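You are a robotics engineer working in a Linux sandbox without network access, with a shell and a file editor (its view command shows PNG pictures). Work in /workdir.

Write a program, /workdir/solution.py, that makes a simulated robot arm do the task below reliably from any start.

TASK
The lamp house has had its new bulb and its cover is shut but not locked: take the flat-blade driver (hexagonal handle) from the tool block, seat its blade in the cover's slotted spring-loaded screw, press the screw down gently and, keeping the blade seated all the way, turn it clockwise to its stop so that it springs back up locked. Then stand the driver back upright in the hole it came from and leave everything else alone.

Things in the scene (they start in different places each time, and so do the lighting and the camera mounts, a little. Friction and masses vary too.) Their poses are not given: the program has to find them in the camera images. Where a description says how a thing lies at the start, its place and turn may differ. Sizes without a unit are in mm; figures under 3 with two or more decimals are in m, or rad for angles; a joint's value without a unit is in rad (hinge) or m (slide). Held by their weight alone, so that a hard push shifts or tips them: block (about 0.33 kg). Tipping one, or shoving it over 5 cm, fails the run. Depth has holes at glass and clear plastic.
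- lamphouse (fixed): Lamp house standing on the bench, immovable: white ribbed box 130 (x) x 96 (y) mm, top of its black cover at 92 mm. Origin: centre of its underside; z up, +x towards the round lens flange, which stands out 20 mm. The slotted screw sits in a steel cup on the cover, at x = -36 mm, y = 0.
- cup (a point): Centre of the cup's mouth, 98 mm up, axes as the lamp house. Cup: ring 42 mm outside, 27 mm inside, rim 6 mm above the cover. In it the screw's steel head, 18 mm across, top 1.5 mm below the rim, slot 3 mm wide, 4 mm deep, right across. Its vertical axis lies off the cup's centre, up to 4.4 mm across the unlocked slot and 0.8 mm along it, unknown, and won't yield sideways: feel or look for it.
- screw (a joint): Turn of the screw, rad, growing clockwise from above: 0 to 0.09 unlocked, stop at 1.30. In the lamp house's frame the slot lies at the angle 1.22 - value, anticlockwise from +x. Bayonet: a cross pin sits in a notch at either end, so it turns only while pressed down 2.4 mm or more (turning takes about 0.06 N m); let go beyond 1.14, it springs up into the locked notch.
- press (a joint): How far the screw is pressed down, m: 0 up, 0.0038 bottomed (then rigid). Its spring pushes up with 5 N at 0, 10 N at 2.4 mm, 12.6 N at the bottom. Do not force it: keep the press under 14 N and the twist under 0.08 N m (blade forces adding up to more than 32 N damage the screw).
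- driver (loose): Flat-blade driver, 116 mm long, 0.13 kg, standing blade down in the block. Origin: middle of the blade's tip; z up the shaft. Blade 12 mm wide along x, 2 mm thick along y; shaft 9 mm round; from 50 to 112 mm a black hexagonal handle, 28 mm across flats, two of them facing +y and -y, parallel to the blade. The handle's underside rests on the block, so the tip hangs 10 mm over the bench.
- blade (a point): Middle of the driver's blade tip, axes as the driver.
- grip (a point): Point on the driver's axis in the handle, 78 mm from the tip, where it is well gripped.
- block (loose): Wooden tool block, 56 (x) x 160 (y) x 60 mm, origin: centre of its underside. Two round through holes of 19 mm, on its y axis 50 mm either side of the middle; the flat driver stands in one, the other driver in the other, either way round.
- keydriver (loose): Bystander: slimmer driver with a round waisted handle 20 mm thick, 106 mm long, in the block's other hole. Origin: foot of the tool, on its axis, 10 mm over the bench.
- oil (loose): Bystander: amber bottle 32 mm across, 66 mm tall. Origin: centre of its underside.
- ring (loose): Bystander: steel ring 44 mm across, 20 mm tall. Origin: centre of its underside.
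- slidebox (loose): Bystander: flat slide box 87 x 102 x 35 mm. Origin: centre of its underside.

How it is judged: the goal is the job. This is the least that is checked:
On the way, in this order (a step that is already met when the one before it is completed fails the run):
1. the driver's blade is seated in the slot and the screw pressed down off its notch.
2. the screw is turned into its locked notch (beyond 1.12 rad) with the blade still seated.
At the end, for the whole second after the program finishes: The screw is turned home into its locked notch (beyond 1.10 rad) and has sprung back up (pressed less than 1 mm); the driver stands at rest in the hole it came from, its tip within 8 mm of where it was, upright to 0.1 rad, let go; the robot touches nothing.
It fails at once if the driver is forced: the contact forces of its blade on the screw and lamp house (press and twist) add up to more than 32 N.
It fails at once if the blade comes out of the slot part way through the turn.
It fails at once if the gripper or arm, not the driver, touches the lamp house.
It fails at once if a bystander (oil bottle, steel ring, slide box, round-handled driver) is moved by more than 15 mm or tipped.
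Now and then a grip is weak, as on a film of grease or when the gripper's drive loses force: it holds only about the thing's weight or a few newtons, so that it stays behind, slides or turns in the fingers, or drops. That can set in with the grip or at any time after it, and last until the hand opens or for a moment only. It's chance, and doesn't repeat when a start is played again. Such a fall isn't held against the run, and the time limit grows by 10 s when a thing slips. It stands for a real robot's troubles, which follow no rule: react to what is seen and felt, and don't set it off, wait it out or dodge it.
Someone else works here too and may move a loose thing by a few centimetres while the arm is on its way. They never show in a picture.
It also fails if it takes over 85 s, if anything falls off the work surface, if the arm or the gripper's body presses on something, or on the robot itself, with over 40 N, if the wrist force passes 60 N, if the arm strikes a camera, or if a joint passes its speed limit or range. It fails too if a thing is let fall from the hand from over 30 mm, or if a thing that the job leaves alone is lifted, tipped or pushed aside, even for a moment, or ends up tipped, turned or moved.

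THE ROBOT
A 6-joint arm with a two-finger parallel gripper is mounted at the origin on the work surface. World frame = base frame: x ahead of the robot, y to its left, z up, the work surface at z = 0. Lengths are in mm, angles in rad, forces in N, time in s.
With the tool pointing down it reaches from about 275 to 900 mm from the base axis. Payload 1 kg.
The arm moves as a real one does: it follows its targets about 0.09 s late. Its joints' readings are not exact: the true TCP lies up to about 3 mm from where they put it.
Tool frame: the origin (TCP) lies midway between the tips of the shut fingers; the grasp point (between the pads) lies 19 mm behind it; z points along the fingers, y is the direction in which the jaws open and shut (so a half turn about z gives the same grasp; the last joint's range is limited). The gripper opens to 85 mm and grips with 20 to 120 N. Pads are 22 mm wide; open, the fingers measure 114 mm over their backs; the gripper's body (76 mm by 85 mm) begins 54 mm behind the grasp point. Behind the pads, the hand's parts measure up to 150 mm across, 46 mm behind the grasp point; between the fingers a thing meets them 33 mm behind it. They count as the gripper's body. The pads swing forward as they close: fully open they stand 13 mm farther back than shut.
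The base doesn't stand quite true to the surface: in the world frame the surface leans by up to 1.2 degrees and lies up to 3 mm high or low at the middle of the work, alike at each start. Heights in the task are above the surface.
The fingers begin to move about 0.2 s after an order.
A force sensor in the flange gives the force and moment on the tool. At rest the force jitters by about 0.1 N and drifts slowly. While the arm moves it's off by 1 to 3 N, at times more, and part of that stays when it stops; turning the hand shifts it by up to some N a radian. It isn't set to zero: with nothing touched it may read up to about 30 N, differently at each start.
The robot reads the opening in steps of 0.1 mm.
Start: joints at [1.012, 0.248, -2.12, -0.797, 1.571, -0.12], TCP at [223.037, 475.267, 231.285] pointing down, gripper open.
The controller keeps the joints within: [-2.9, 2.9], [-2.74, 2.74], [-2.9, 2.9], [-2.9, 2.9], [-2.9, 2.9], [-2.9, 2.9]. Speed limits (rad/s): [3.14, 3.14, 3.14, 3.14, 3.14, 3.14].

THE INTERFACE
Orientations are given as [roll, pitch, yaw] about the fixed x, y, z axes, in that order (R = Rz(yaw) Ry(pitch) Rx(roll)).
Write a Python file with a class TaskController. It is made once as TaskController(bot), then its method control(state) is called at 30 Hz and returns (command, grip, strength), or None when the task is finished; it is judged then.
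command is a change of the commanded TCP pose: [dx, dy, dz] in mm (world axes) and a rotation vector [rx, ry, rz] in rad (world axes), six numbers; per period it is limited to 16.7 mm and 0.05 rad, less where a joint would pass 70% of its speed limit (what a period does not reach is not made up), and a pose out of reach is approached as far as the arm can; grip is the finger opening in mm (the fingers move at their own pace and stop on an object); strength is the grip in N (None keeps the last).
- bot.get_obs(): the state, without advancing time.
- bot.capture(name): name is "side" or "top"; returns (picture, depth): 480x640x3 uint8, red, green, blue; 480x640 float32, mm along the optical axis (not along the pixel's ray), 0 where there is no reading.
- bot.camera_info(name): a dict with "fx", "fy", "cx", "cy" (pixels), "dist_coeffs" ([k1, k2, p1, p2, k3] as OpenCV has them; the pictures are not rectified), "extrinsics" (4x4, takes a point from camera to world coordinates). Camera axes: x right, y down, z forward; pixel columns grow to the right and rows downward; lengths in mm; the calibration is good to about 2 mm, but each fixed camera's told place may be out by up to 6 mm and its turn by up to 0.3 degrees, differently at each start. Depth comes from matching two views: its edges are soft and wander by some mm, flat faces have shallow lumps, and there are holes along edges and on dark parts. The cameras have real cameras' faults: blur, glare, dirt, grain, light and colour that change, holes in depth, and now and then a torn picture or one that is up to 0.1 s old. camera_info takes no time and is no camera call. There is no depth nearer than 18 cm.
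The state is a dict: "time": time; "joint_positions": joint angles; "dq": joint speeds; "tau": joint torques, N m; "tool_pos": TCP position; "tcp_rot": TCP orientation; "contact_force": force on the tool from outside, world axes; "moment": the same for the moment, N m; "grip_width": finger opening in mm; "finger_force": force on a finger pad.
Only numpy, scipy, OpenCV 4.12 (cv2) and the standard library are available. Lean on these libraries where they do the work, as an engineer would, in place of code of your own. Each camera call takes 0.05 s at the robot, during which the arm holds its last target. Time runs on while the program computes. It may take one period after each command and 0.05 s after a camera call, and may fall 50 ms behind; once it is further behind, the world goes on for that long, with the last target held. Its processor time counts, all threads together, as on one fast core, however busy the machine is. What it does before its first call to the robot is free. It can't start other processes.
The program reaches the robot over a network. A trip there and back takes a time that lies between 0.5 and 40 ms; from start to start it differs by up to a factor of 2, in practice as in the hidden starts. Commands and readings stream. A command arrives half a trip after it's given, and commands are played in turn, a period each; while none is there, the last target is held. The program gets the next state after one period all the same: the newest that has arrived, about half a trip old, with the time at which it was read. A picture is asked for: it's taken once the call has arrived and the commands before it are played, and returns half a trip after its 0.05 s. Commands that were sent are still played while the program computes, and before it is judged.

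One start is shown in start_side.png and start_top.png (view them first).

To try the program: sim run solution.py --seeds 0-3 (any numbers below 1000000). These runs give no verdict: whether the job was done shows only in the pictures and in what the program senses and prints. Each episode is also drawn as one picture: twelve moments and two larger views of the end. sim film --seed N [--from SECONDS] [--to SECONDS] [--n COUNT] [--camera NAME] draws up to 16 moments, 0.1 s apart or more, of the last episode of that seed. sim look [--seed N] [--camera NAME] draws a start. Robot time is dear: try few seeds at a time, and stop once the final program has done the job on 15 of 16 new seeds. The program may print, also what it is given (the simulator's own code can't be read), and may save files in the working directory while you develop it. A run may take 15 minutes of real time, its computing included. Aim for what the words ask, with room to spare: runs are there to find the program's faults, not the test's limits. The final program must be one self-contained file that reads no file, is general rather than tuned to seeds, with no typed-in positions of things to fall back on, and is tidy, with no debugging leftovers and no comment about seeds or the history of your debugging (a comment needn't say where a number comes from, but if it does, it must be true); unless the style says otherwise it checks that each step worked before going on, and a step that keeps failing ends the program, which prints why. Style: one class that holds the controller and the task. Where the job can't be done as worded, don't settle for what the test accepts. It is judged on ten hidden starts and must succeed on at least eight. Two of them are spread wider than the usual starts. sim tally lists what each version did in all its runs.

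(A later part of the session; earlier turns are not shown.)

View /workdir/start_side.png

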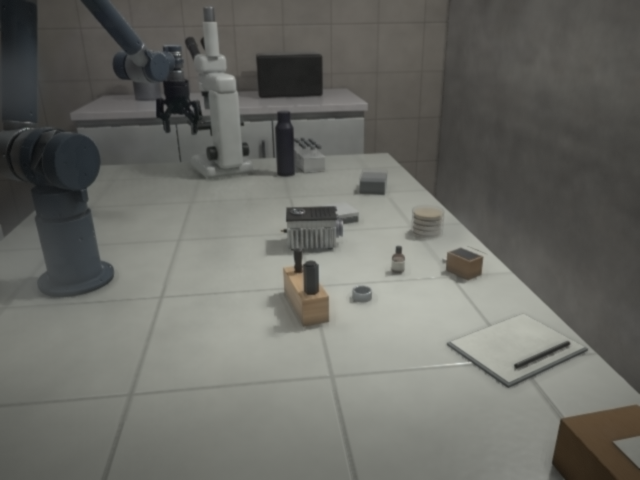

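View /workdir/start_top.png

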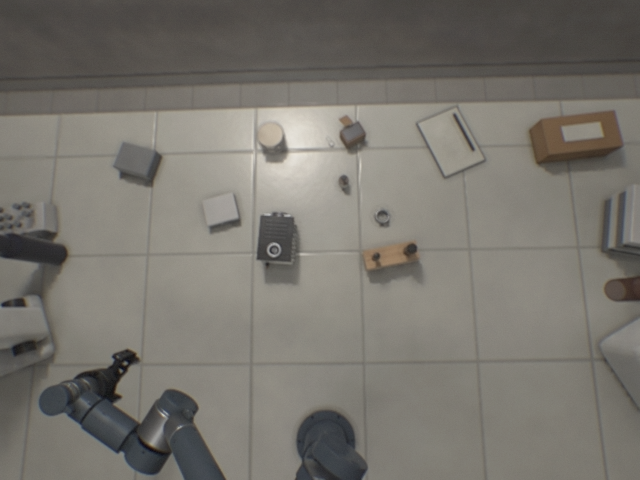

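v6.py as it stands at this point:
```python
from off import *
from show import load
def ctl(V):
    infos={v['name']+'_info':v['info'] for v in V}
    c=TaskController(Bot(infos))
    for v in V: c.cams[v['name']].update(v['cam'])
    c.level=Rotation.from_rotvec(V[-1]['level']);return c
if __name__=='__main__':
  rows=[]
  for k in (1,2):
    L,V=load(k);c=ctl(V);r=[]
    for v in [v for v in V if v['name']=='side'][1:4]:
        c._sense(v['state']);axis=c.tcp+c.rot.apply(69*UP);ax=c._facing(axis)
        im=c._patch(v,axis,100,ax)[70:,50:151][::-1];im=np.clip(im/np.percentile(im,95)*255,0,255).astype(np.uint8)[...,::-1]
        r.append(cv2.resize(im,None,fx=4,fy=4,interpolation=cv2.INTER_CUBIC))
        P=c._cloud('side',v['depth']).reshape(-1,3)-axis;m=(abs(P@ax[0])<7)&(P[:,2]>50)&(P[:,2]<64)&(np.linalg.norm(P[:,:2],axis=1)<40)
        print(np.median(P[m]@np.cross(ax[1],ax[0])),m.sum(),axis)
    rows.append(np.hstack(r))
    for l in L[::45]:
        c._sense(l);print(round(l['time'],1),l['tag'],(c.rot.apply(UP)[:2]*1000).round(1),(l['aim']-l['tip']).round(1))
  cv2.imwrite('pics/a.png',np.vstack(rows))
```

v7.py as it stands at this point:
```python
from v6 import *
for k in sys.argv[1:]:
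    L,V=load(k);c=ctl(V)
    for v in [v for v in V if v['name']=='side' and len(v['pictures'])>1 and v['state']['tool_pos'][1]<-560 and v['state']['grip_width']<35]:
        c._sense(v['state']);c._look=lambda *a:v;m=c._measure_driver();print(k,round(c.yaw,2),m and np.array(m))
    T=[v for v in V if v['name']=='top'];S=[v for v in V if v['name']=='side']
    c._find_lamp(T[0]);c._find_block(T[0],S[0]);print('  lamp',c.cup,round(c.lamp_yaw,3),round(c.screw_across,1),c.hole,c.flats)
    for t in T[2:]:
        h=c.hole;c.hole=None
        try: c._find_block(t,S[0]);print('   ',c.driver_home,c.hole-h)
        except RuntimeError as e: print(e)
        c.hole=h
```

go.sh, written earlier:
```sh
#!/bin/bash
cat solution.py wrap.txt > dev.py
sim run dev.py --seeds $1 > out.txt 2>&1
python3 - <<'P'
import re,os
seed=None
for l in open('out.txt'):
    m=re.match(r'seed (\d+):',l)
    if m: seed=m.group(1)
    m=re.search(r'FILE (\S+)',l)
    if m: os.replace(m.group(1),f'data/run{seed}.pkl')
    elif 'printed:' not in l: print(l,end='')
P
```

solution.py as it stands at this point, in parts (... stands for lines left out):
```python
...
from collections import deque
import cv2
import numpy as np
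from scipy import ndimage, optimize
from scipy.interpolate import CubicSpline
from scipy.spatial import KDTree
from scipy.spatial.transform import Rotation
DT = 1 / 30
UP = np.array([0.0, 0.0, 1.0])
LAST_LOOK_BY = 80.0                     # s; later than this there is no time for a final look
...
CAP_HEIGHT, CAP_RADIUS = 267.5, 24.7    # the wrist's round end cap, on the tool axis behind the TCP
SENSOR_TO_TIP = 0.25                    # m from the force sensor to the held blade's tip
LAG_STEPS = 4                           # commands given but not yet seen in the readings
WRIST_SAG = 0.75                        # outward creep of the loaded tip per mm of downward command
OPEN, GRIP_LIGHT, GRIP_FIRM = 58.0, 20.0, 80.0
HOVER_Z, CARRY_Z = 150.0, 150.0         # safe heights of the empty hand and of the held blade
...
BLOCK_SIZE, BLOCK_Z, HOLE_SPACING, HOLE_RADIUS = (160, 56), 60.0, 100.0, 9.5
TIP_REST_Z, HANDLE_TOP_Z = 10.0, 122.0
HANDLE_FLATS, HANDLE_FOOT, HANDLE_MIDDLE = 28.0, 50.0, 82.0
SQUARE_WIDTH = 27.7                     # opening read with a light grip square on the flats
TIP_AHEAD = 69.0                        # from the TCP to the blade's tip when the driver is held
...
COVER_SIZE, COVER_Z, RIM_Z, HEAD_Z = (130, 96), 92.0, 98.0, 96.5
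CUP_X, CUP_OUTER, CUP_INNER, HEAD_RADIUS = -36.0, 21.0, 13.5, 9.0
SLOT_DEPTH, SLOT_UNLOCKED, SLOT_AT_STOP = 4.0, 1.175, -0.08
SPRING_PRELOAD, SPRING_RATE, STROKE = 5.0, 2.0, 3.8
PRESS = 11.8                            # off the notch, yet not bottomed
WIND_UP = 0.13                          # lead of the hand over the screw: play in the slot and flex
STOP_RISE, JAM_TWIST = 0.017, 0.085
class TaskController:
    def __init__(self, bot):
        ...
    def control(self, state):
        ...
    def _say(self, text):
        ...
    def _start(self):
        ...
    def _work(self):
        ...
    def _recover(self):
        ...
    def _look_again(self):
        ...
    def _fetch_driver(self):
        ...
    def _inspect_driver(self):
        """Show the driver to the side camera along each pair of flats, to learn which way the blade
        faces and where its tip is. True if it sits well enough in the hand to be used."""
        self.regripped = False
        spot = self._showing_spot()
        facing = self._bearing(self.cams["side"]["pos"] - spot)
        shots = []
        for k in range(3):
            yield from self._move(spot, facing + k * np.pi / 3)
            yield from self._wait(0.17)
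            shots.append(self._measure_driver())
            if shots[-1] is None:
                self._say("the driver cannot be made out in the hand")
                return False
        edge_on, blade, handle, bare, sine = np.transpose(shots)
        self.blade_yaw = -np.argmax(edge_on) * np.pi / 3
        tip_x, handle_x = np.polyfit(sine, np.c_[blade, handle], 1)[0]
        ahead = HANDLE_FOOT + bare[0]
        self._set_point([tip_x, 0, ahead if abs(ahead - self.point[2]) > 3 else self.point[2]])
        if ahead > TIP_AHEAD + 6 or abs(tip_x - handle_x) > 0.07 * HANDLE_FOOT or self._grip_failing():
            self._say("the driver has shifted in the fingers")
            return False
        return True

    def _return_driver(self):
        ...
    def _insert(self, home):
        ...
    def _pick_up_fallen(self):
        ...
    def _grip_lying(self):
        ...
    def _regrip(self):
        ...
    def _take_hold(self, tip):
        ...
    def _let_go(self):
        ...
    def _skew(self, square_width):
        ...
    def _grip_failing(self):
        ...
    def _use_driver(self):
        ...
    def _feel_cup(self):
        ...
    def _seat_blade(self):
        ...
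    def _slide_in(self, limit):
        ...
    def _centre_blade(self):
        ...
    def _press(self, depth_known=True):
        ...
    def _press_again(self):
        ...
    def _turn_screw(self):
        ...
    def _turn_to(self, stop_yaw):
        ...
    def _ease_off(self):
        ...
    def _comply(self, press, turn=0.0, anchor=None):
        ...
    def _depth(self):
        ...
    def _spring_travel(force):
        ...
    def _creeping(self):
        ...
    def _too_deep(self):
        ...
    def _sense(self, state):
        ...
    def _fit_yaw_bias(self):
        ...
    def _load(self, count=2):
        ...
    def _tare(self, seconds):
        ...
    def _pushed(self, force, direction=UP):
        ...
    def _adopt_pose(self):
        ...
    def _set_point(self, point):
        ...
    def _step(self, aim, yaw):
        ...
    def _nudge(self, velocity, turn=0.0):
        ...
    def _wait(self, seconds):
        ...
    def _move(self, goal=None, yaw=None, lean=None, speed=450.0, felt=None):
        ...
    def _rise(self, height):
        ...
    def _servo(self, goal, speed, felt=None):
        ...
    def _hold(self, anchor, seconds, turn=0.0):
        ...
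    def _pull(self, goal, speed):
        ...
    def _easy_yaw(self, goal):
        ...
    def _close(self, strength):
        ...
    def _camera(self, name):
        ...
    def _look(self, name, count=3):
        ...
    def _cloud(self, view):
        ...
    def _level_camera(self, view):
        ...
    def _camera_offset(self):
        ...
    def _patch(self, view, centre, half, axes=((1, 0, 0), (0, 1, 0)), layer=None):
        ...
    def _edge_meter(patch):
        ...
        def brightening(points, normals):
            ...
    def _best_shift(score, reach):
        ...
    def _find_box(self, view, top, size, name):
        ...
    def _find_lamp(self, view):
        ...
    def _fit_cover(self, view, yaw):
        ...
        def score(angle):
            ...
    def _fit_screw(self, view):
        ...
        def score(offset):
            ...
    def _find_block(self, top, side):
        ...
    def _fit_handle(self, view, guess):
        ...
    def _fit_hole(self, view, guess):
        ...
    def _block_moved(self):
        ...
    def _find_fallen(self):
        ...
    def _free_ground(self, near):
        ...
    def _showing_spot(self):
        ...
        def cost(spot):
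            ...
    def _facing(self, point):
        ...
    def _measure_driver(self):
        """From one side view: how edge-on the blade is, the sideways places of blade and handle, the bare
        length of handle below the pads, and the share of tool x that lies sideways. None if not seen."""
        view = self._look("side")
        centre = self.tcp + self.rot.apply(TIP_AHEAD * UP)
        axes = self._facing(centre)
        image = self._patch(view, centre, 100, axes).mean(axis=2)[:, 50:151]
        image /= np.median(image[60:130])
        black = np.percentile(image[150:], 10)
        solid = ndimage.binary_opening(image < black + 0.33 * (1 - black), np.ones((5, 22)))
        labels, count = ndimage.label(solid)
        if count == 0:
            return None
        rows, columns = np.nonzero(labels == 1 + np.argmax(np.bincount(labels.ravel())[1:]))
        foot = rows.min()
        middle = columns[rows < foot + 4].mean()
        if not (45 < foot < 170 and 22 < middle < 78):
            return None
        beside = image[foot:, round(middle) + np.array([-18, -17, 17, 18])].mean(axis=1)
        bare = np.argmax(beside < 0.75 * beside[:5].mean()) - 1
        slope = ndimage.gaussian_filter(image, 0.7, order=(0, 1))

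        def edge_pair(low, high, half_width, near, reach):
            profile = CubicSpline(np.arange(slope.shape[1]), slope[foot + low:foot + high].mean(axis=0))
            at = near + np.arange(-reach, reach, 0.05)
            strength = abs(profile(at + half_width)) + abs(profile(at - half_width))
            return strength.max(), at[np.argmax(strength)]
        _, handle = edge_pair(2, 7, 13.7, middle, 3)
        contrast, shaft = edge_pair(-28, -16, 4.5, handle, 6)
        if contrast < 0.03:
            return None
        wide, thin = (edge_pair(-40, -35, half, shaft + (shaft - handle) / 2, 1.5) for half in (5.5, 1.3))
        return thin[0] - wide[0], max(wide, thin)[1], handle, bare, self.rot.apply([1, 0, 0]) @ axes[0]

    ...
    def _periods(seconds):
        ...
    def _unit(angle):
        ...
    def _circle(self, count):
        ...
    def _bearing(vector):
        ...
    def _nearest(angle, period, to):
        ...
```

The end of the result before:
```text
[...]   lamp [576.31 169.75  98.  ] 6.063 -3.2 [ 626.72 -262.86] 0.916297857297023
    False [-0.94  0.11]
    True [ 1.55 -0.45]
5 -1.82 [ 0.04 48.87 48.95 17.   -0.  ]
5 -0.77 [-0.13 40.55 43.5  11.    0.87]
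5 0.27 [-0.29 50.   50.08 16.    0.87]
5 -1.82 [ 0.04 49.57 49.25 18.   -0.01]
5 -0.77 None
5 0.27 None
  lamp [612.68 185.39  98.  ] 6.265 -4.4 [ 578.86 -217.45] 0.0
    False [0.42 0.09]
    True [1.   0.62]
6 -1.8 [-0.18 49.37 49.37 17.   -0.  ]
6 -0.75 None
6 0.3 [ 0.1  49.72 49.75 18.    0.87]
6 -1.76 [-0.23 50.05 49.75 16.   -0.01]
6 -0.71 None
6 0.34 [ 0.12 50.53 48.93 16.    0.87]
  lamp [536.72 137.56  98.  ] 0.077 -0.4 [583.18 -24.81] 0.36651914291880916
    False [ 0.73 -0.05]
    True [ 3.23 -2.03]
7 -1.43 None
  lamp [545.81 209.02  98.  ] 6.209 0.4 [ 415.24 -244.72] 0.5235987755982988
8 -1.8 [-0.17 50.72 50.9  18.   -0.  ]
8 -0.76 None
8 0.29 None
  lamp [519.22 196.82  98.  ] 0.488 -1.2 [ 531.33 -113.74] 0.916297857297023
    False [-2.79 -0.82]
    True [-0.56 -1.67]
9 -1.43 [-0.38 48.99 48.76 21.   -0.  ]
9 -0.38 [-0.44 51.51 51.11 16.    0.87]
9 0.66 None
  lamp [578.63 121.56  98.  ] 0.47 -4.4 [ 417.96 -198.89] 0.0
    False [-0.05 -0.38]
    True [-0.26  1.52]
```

```bash
cd /workdir; cat > v11.py <<'E'
from v6 import *
ims=[]
for k in sys.argv[1:]:
    L,V=load(k);c=ctl(V)
    for v in [v for v in V if v['name']=='side' and len(v['pictures'])>1 and v['state']['tool_pos'][1]<-560 and v['state']['grip_width']<35][:3]:
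        c._sense(v['state']);ce=c.tcp+c.rot.apply(69*UP);im=c._patch(v,ce,100,c._facing(ce)).mean(axis=2)[:,50:151];im/=np.median(im[60:130]);b=np.percentile(im[150:],10)
        print(k,round(b,2),im[150,50].round(2),im[160,::6].round(2))
        ims.append(np.vstack([np.clip(im[::-1][:130]*200,0,255),255*(im<b+.33*(1-b))[::-1][:130]]))
cv2.imwrite('pics/a.png',cv2.resize(np.hstack(ims).astype(np.uint8),None,fx=1.5,fy=1.5))
E
python3 v11.py 4 5 6 8
```

View /workdir/pics/a.png

```text
4 0.08 0.18 [1.07 1.07 1.09 1.06 1.04 0.87 0.31 0.11 0.14 0.09 0.09 0.38 0.94 1.02 1.02 1.04 1.02]
4 0.06 0.25 [1.08 1.06 1.08 1.07 1.07 0.86 0.07 0.02 0.28 0.14 0.14 0.58 1.04 1.05 1.02 1.03 1.01]
4 0.07 0.18 [1.05 1.06 1.07 1.06 1.08 1.05 1.01 0.18 0.45 0.21 0.03 0.03 1.02 1.03 1.04 1.02 1.01]
5 0.18 0.23 [0.69 0.73 0.81 0.95 1.04 1.02 0.45 0.25 0.26 0.2  0.18 1.   1.04 1.04 1.04 1.04 1.03]
5 0.15 0.21 [0.69 0.75 0.83 1.   1.04 0.98 0.44 0.17 0.42 0.18 0.18 1.04 1.03 1.04 1.03 1.03 1.03]
5 0.19 0.21 [0.69 0.75 0.84 1.01 1.05 1.05 0.82 0.26 0.63 0.34 0.28 0.5  1.03 1.03 1.03 1.03 1.03]
6 0.19 0.26 [1.01 1.   1.   0.99 0.98 0.96 0.63 0.29 0.28 0.21 0.21 0.85 0.86 0.91 0.91 0.89 0.87]
6 0.19 0.24 [0.99 0.99 0.98 0.99 0.97 0.94 0.65 0.56 0.53 0.19 0.2  0.82 0.86 0.9  0.9  0.88 0.86]
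6 0.21 0.24 [0.99 0.99 0.98 0.98 0.97 0.97 0.65 0.29 0.29 0.5  0.33 0.8  0.87 0.88 0.89 0.87 0.85]
8 0.21 0.33 [1.03 1.03 1.01 0.97 0.94 0.81 0.4  0.31 0.34 0.23 0.2  0.43 0.7  0.76 0.75 0.75 0.75]
8 0.18 0.31 [1.01 1.01 0.99 0.97 0.95 0.88 0.26 0.27 0.38 0.26 0.2  0.78 0.79 0.77 0.76 0.75 0.74]
8 0.25 0.31 [1.01 1.01 0.99 0.97 0.95 0.93 0.8  0.36 0.47 0.37 0.16 0.15 0.73 0.76 0.75 0.74 0.74]
```

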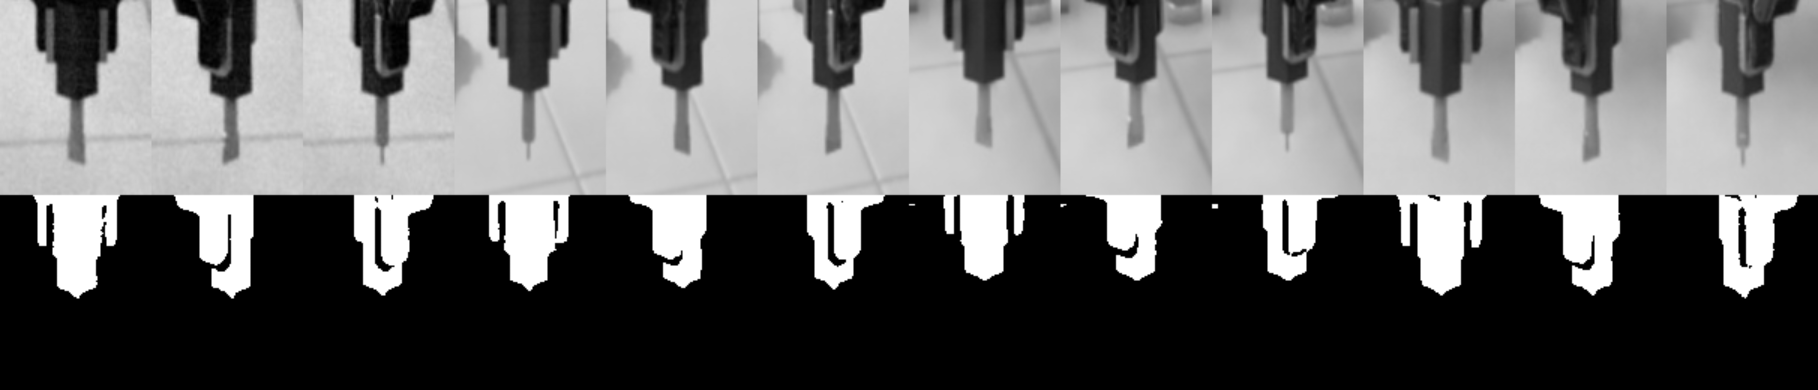

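```bash
cd /workdir; python3 - <<'E'
s=open('solution.py').read()
def rep(a,b):
    global s
    assert a in s,a
    s=s.replace(a,b)
rep('''        solid = ndimage.binary_opening(image < black + 0.33 * (1 - black), np.ones((5, 22)))
        labels, count = ndimage.label(solid)
''','''        dark = ndimage.binary_closing(image < black + 0.36 * (1 - black), np.ones((9, 9)))
        labels, count = ndimage.label(ndimage.binary_opening(dark, np.ones((5, 22))))
''')
rep("beside[:5].mean()) - 1","beside[:5].mean())")
rep("abs(ahead - self.point[2]) > 3","abs(ahead - self.point[2]) > 3.5")
open('solution.py','w').write(s)
w=open('wrap.txt').read()
w+='''    def _turn_to(s,y):
        o=yield from super()._turn_to(y);s._say(f"  [{o} at {s.yaw-y:.3f} {s._load(4)} depth {s._depth():.2f} centre {(s.tip-s.head)@s.across:.1f} {(s.tip-s.head)@s.along:.1f}]");return o
    def _feel_cup(s):
        s._say(f"  [point {s.point} blade {s.blade_yaw:.2f} cup {s.cup[:2]} lamp {s._nearest(s.lamp_yaw,2*np.pi,0):.2f} hole {s.hole} screw {s.screw_across:.1f}]");o=yield from super()._feel_cup()
        if o: s._say(f"  [felt-seen {s.head-s.screw_across*s.across-s.cup+s.block_offset}]")
        return o
    def _find_block(s,*a):
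        super()._find_block(*a)
        if s.driver_home and hasattr(s,'d0'): s._say(f"  [driver moved {s.driver-s.d0}]")
        elif s.driver_home: s.d0=s.driver
'''
open('wrap.txt','w').write(w)
E
python3 v7.py 4 5 6 7 8 9 | grep -v "^ "; ./go.sh 10-17
```

```text
4 -1.65 [-0.27 50.52 50.84 21.   -0.  ]
4 -0.6 [-0.29 52.6  52.6  17.    0.87]
4 0.45 [ 0.18 52.45 52.4  18.    0.87]
4 -1.65 [-0.26 51.11 50.91 20.   -0.01]
4 -0.6 [-0.26 55.39 52.44 16.    0.87]
4 0.45 [ 0.25 54.56 52.16 18.    0.87]
5 -1.82 [ 0.04 48.87 48.95 18.   -0.  ]
5 -0.77 [-0.29 50.28 50.25 16.    0.87]
5 0.27 [-0.29 50.02 50.05 17.    0.87]
5 -1.82 [ 0.04 49.57 49.25 19.   -0.01]
5 -0.77 [-0.3  52.45 52.7  16.    0.87]
5 0.27 [-0.26 52.45 52.5  26.    0.87]
6 -1.8 [-0.18 49.4  49.4  18.   -0.  ]
6 -0.75 [-0.22 49.72 49.77 17.    0.86]
6 0.3 [ 0.1  49.71 49.73 19.    0.87]
6 -1.76 [-0.23 50.05 49.77 17.   -0.01]
6 -0.71 [-0.24 50.83 49.15 18.    0.86]
6 0.34 [ 0.12 50.53 48.93 17.    0.87]
7 -1.43 None
8 -1.8 [-0.17 50.72 50.87 19.   -0.  ]
8 -0.76 [-0.25 50.46 50.61 18.    0.86]
8 0.29 [ 0.01 50.33 50.38 17.    0.87]
9 -1.43 [-0.38 48.99 48.74 22.   -0.  ]
9 -0.38 [-0.44 51.52 51.12 17.    0.87]
9 0.66 [ 0.19 51.27 51.05 29.    0.87]
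seed 10: ran (44.18 s, 0.22 s of it while the program computed)
  peaks (forces smoothed over 0.04 s; joint_speed as a share of its limit): {'wrist_N': 11.34, 'joint_speed': 0.43}
     11.3 s    [point [ 2.48  0.   69.28] blade -2.09 cup [576.2  133.18] lamp -0.15 hole [ 426.97 -371.07] screw 3.6]
     21.4 s    [felt-seen [ 2.67 -3.72 -3.03]]
     25.1 s  the blade is seated and the screw pressed
     31.1 s    [resists at -0.030 [-0.    0.04 12.21  0.07] depth 7.99 centre -1.6 -0.7]
     34.4 s  the screw has sprung up into its locked notch
     42.6 s    [driver moved [1.99 2.46]]
     42.6 s  done: the screw is locked and the driver is back in its hole
seed 11: ran (46.62 s, 0.22 s of it while the program computed)
  peaks (forces smoothed over 0.04 s; joint_speed as a share of its limit): {'wrist_N': 10.96, 'joint_speed': 0.42}
     11.5 s    [point [ 0.73  0.   69.31] blade 0.00 cup [490.75 169.97] lamp -0.27 hole [ 541.39 -261.75] screw -4.4]
     21.6 s    [felt-seen [ 2.93 -1.67 -1.66]]
     27.5 s  the blade is seated and the screw pressed
     33.3 s    [resists at -0.023 [ 0.19  0.15 11.88  0.07] depth 7.83 centre 3.0 0.6]
     36.6 s  the screw has sprung up into its locked notch
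     45.0 s    [driver moved [0.14 0.54]]
     45.0 s  done: the screw is locked and the driver is back in its hole
seed 12: ran (49.93 s, 0.22 s of it while the program computed)
  peaks (forces smoothed over 0.04 s; joint_speed as a share of its limit): {'wrist_N': 11.12, 'joint_speed': 0.42}
     14.1 s    [point [ 3.1  0.  73. ] blade -2.09 cup [508.38 221.69] lamp -0.12 hole [ 561.89 -384.41] screw -2.4]
     25.2 s    [felt-seen [ 1.24  0.81 -6.09]]
     30.7 s  the blade is seated and the screw pressed
     35.6 s    [resists at 0.016 [ 0.01 -0.04 11.79  0.07] depth 7.93 centre 1.7 0.3]
     39.1 s  the screw has sprung up into its locked notch
     48.3 s    [driver moved [0.6  2.67]]
     48.3 s  done: the screw is locked and the driver is back in its hole
seed 13: ran (46.58 s, 0.22 s of it while the program computed)
  peaks (forces smoothed over 0.04 s; joint_speed as a share of its limit): {'wrist_N': 11.32, 'joint_speed': 0.49}
     11.6 s    [point [ 1.55  0.   69.27] blade -2.09 cup [575.43 209.72] lamp -0.04 hole [ 504.15 -229.01] screw -4.4]
     21.8 s    [felt-seen [ 1.91 -2.47 -2.1 ]]
     27.5 s  the blade is seated and the screw pressed
     33.4 s    [resists at -0.028 [-0.14 -0.07 12.01  0.07] depth 7.97 centre 2.3 -0.2]
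     36.6 s  the screw has sprung up into its locked notch
     45.0 s    [driver moved [0.41 1.2 ]]
     45.0 s  done: the screw is locked and the driver is back in its hole
seed 14: ran (46.17 s, 0.19 s of it while the program computed)
  peaks (forces smoothed over 0.04 s; joint_speed as a share of its limit): {'wrist_N': 13.01, 'joint_speed': 0.42}
     11.4 s    [point [ 0.33  0.   69.29] blade 0.00 cup [572.62 129.35] lamp 0.56 hole [ 496.47 -178.62] screw -4.4]
     21.7 s    [felt-seen [ 1.05 -0.58 -1.65]]
     27.2 s  the blade is seated and the screw pressed
     32.8 s    [resists at -0.019 [ 0.26  0.09 10.89  0.06] depth 7.60 centre 1.2 0.3]
     36.4 s  the screw has sprung up into its locked notch
     44.6 s    [driver moved [0.69 0.74]]
     44.6 s  done: the screw is locked and the driver is back in its hole
seed 15: ran (44.28 s, 0.2 s of it while the program computed)
  peaks (forces smoothed over 0.04 s; joint_speed as a share of its limit): {'wrist_N': 11.98, 'joint_speed': 0.43}
     11.3 s    [point [ 1.41  0.   69.29] blade -2.09 cup [553.22 206.62] lamp -0.26 hole [ 439.21 -345.37] screw 4.4]
     21.6 s    [felt-seen [ 3.57 -0.5  -1.55]]
     25.5 s  the blade is seated and the screw pressed
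     30.8 s    [resists at -0.000 [ 0.   -0.01 11.91  0.05] depth 7.92 centre -1.2 0.7]
     34.3 s  the screw has sprung up into its locked notch
     42.7 s    [driver moved [-0.83  0.75]]
     42.7 s  done: the screw is locked and the driver is back in its hole
seed 16: ran (44.77 s, 0.21 s of it while the program computed)
  peaks (forces smoothed over 0.04 s; joint_speed as a share of its limit): {'wrist_N': 11.28, 'joint_speed': 0.42}
     11.6 s    [point [-0.83  0.   69.39] blade -1.05 cup [564.49 114.  ] lamp 0.05 hole [ 651.78 -188.48] screw 2.0]
     21.8 s    [felt-seen [ 0.71  0.07 -0.68]]
     26.0 s  the blade is seated and the screw pressed
     31.7 s    [resists at -0.012 [ 0.03 -0.03 11.84  0.04] depth 7.52 centre -0.8 -0.3]
     34.7 s  the screw has sprung up into its locked notch
     43.2 s    [driver moved [ 1.05 -0.25]]
     43.2 s  done: the screw is locked and the driver is back in its hole
seed 17: ran (44.23 s, 0.2 s of it while the program computed)
  peaks (forces smoothed over 0.04 s; joint_speed as a share of its limit): {'wrist_N': 11.77, 'joint_speed': 0.42}
     11.4 s    [point [ 1.44  0.   69.28] blade -2.09 cup [559.44 120.95] lamp 0.07 hole [ 518.71 -253.31] screw 3.4]
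     21.3 s    [felt-seen [ 3.33 -0.86 -1.55]]
     26.1 s  the blade is seated and the screw pressed
     31.1 s    [resists at 0.016 [-0.11  0.04 11.28  0.08] depth 8.00 centre 0.8 -0.2]
     34.4 s  the screw has sprung up into its locked notch
     42.6 s    [driver moved [0.14 0.51]]
     42.6 s  done: the screw is locked and the driver is back in its hole
8 run
```

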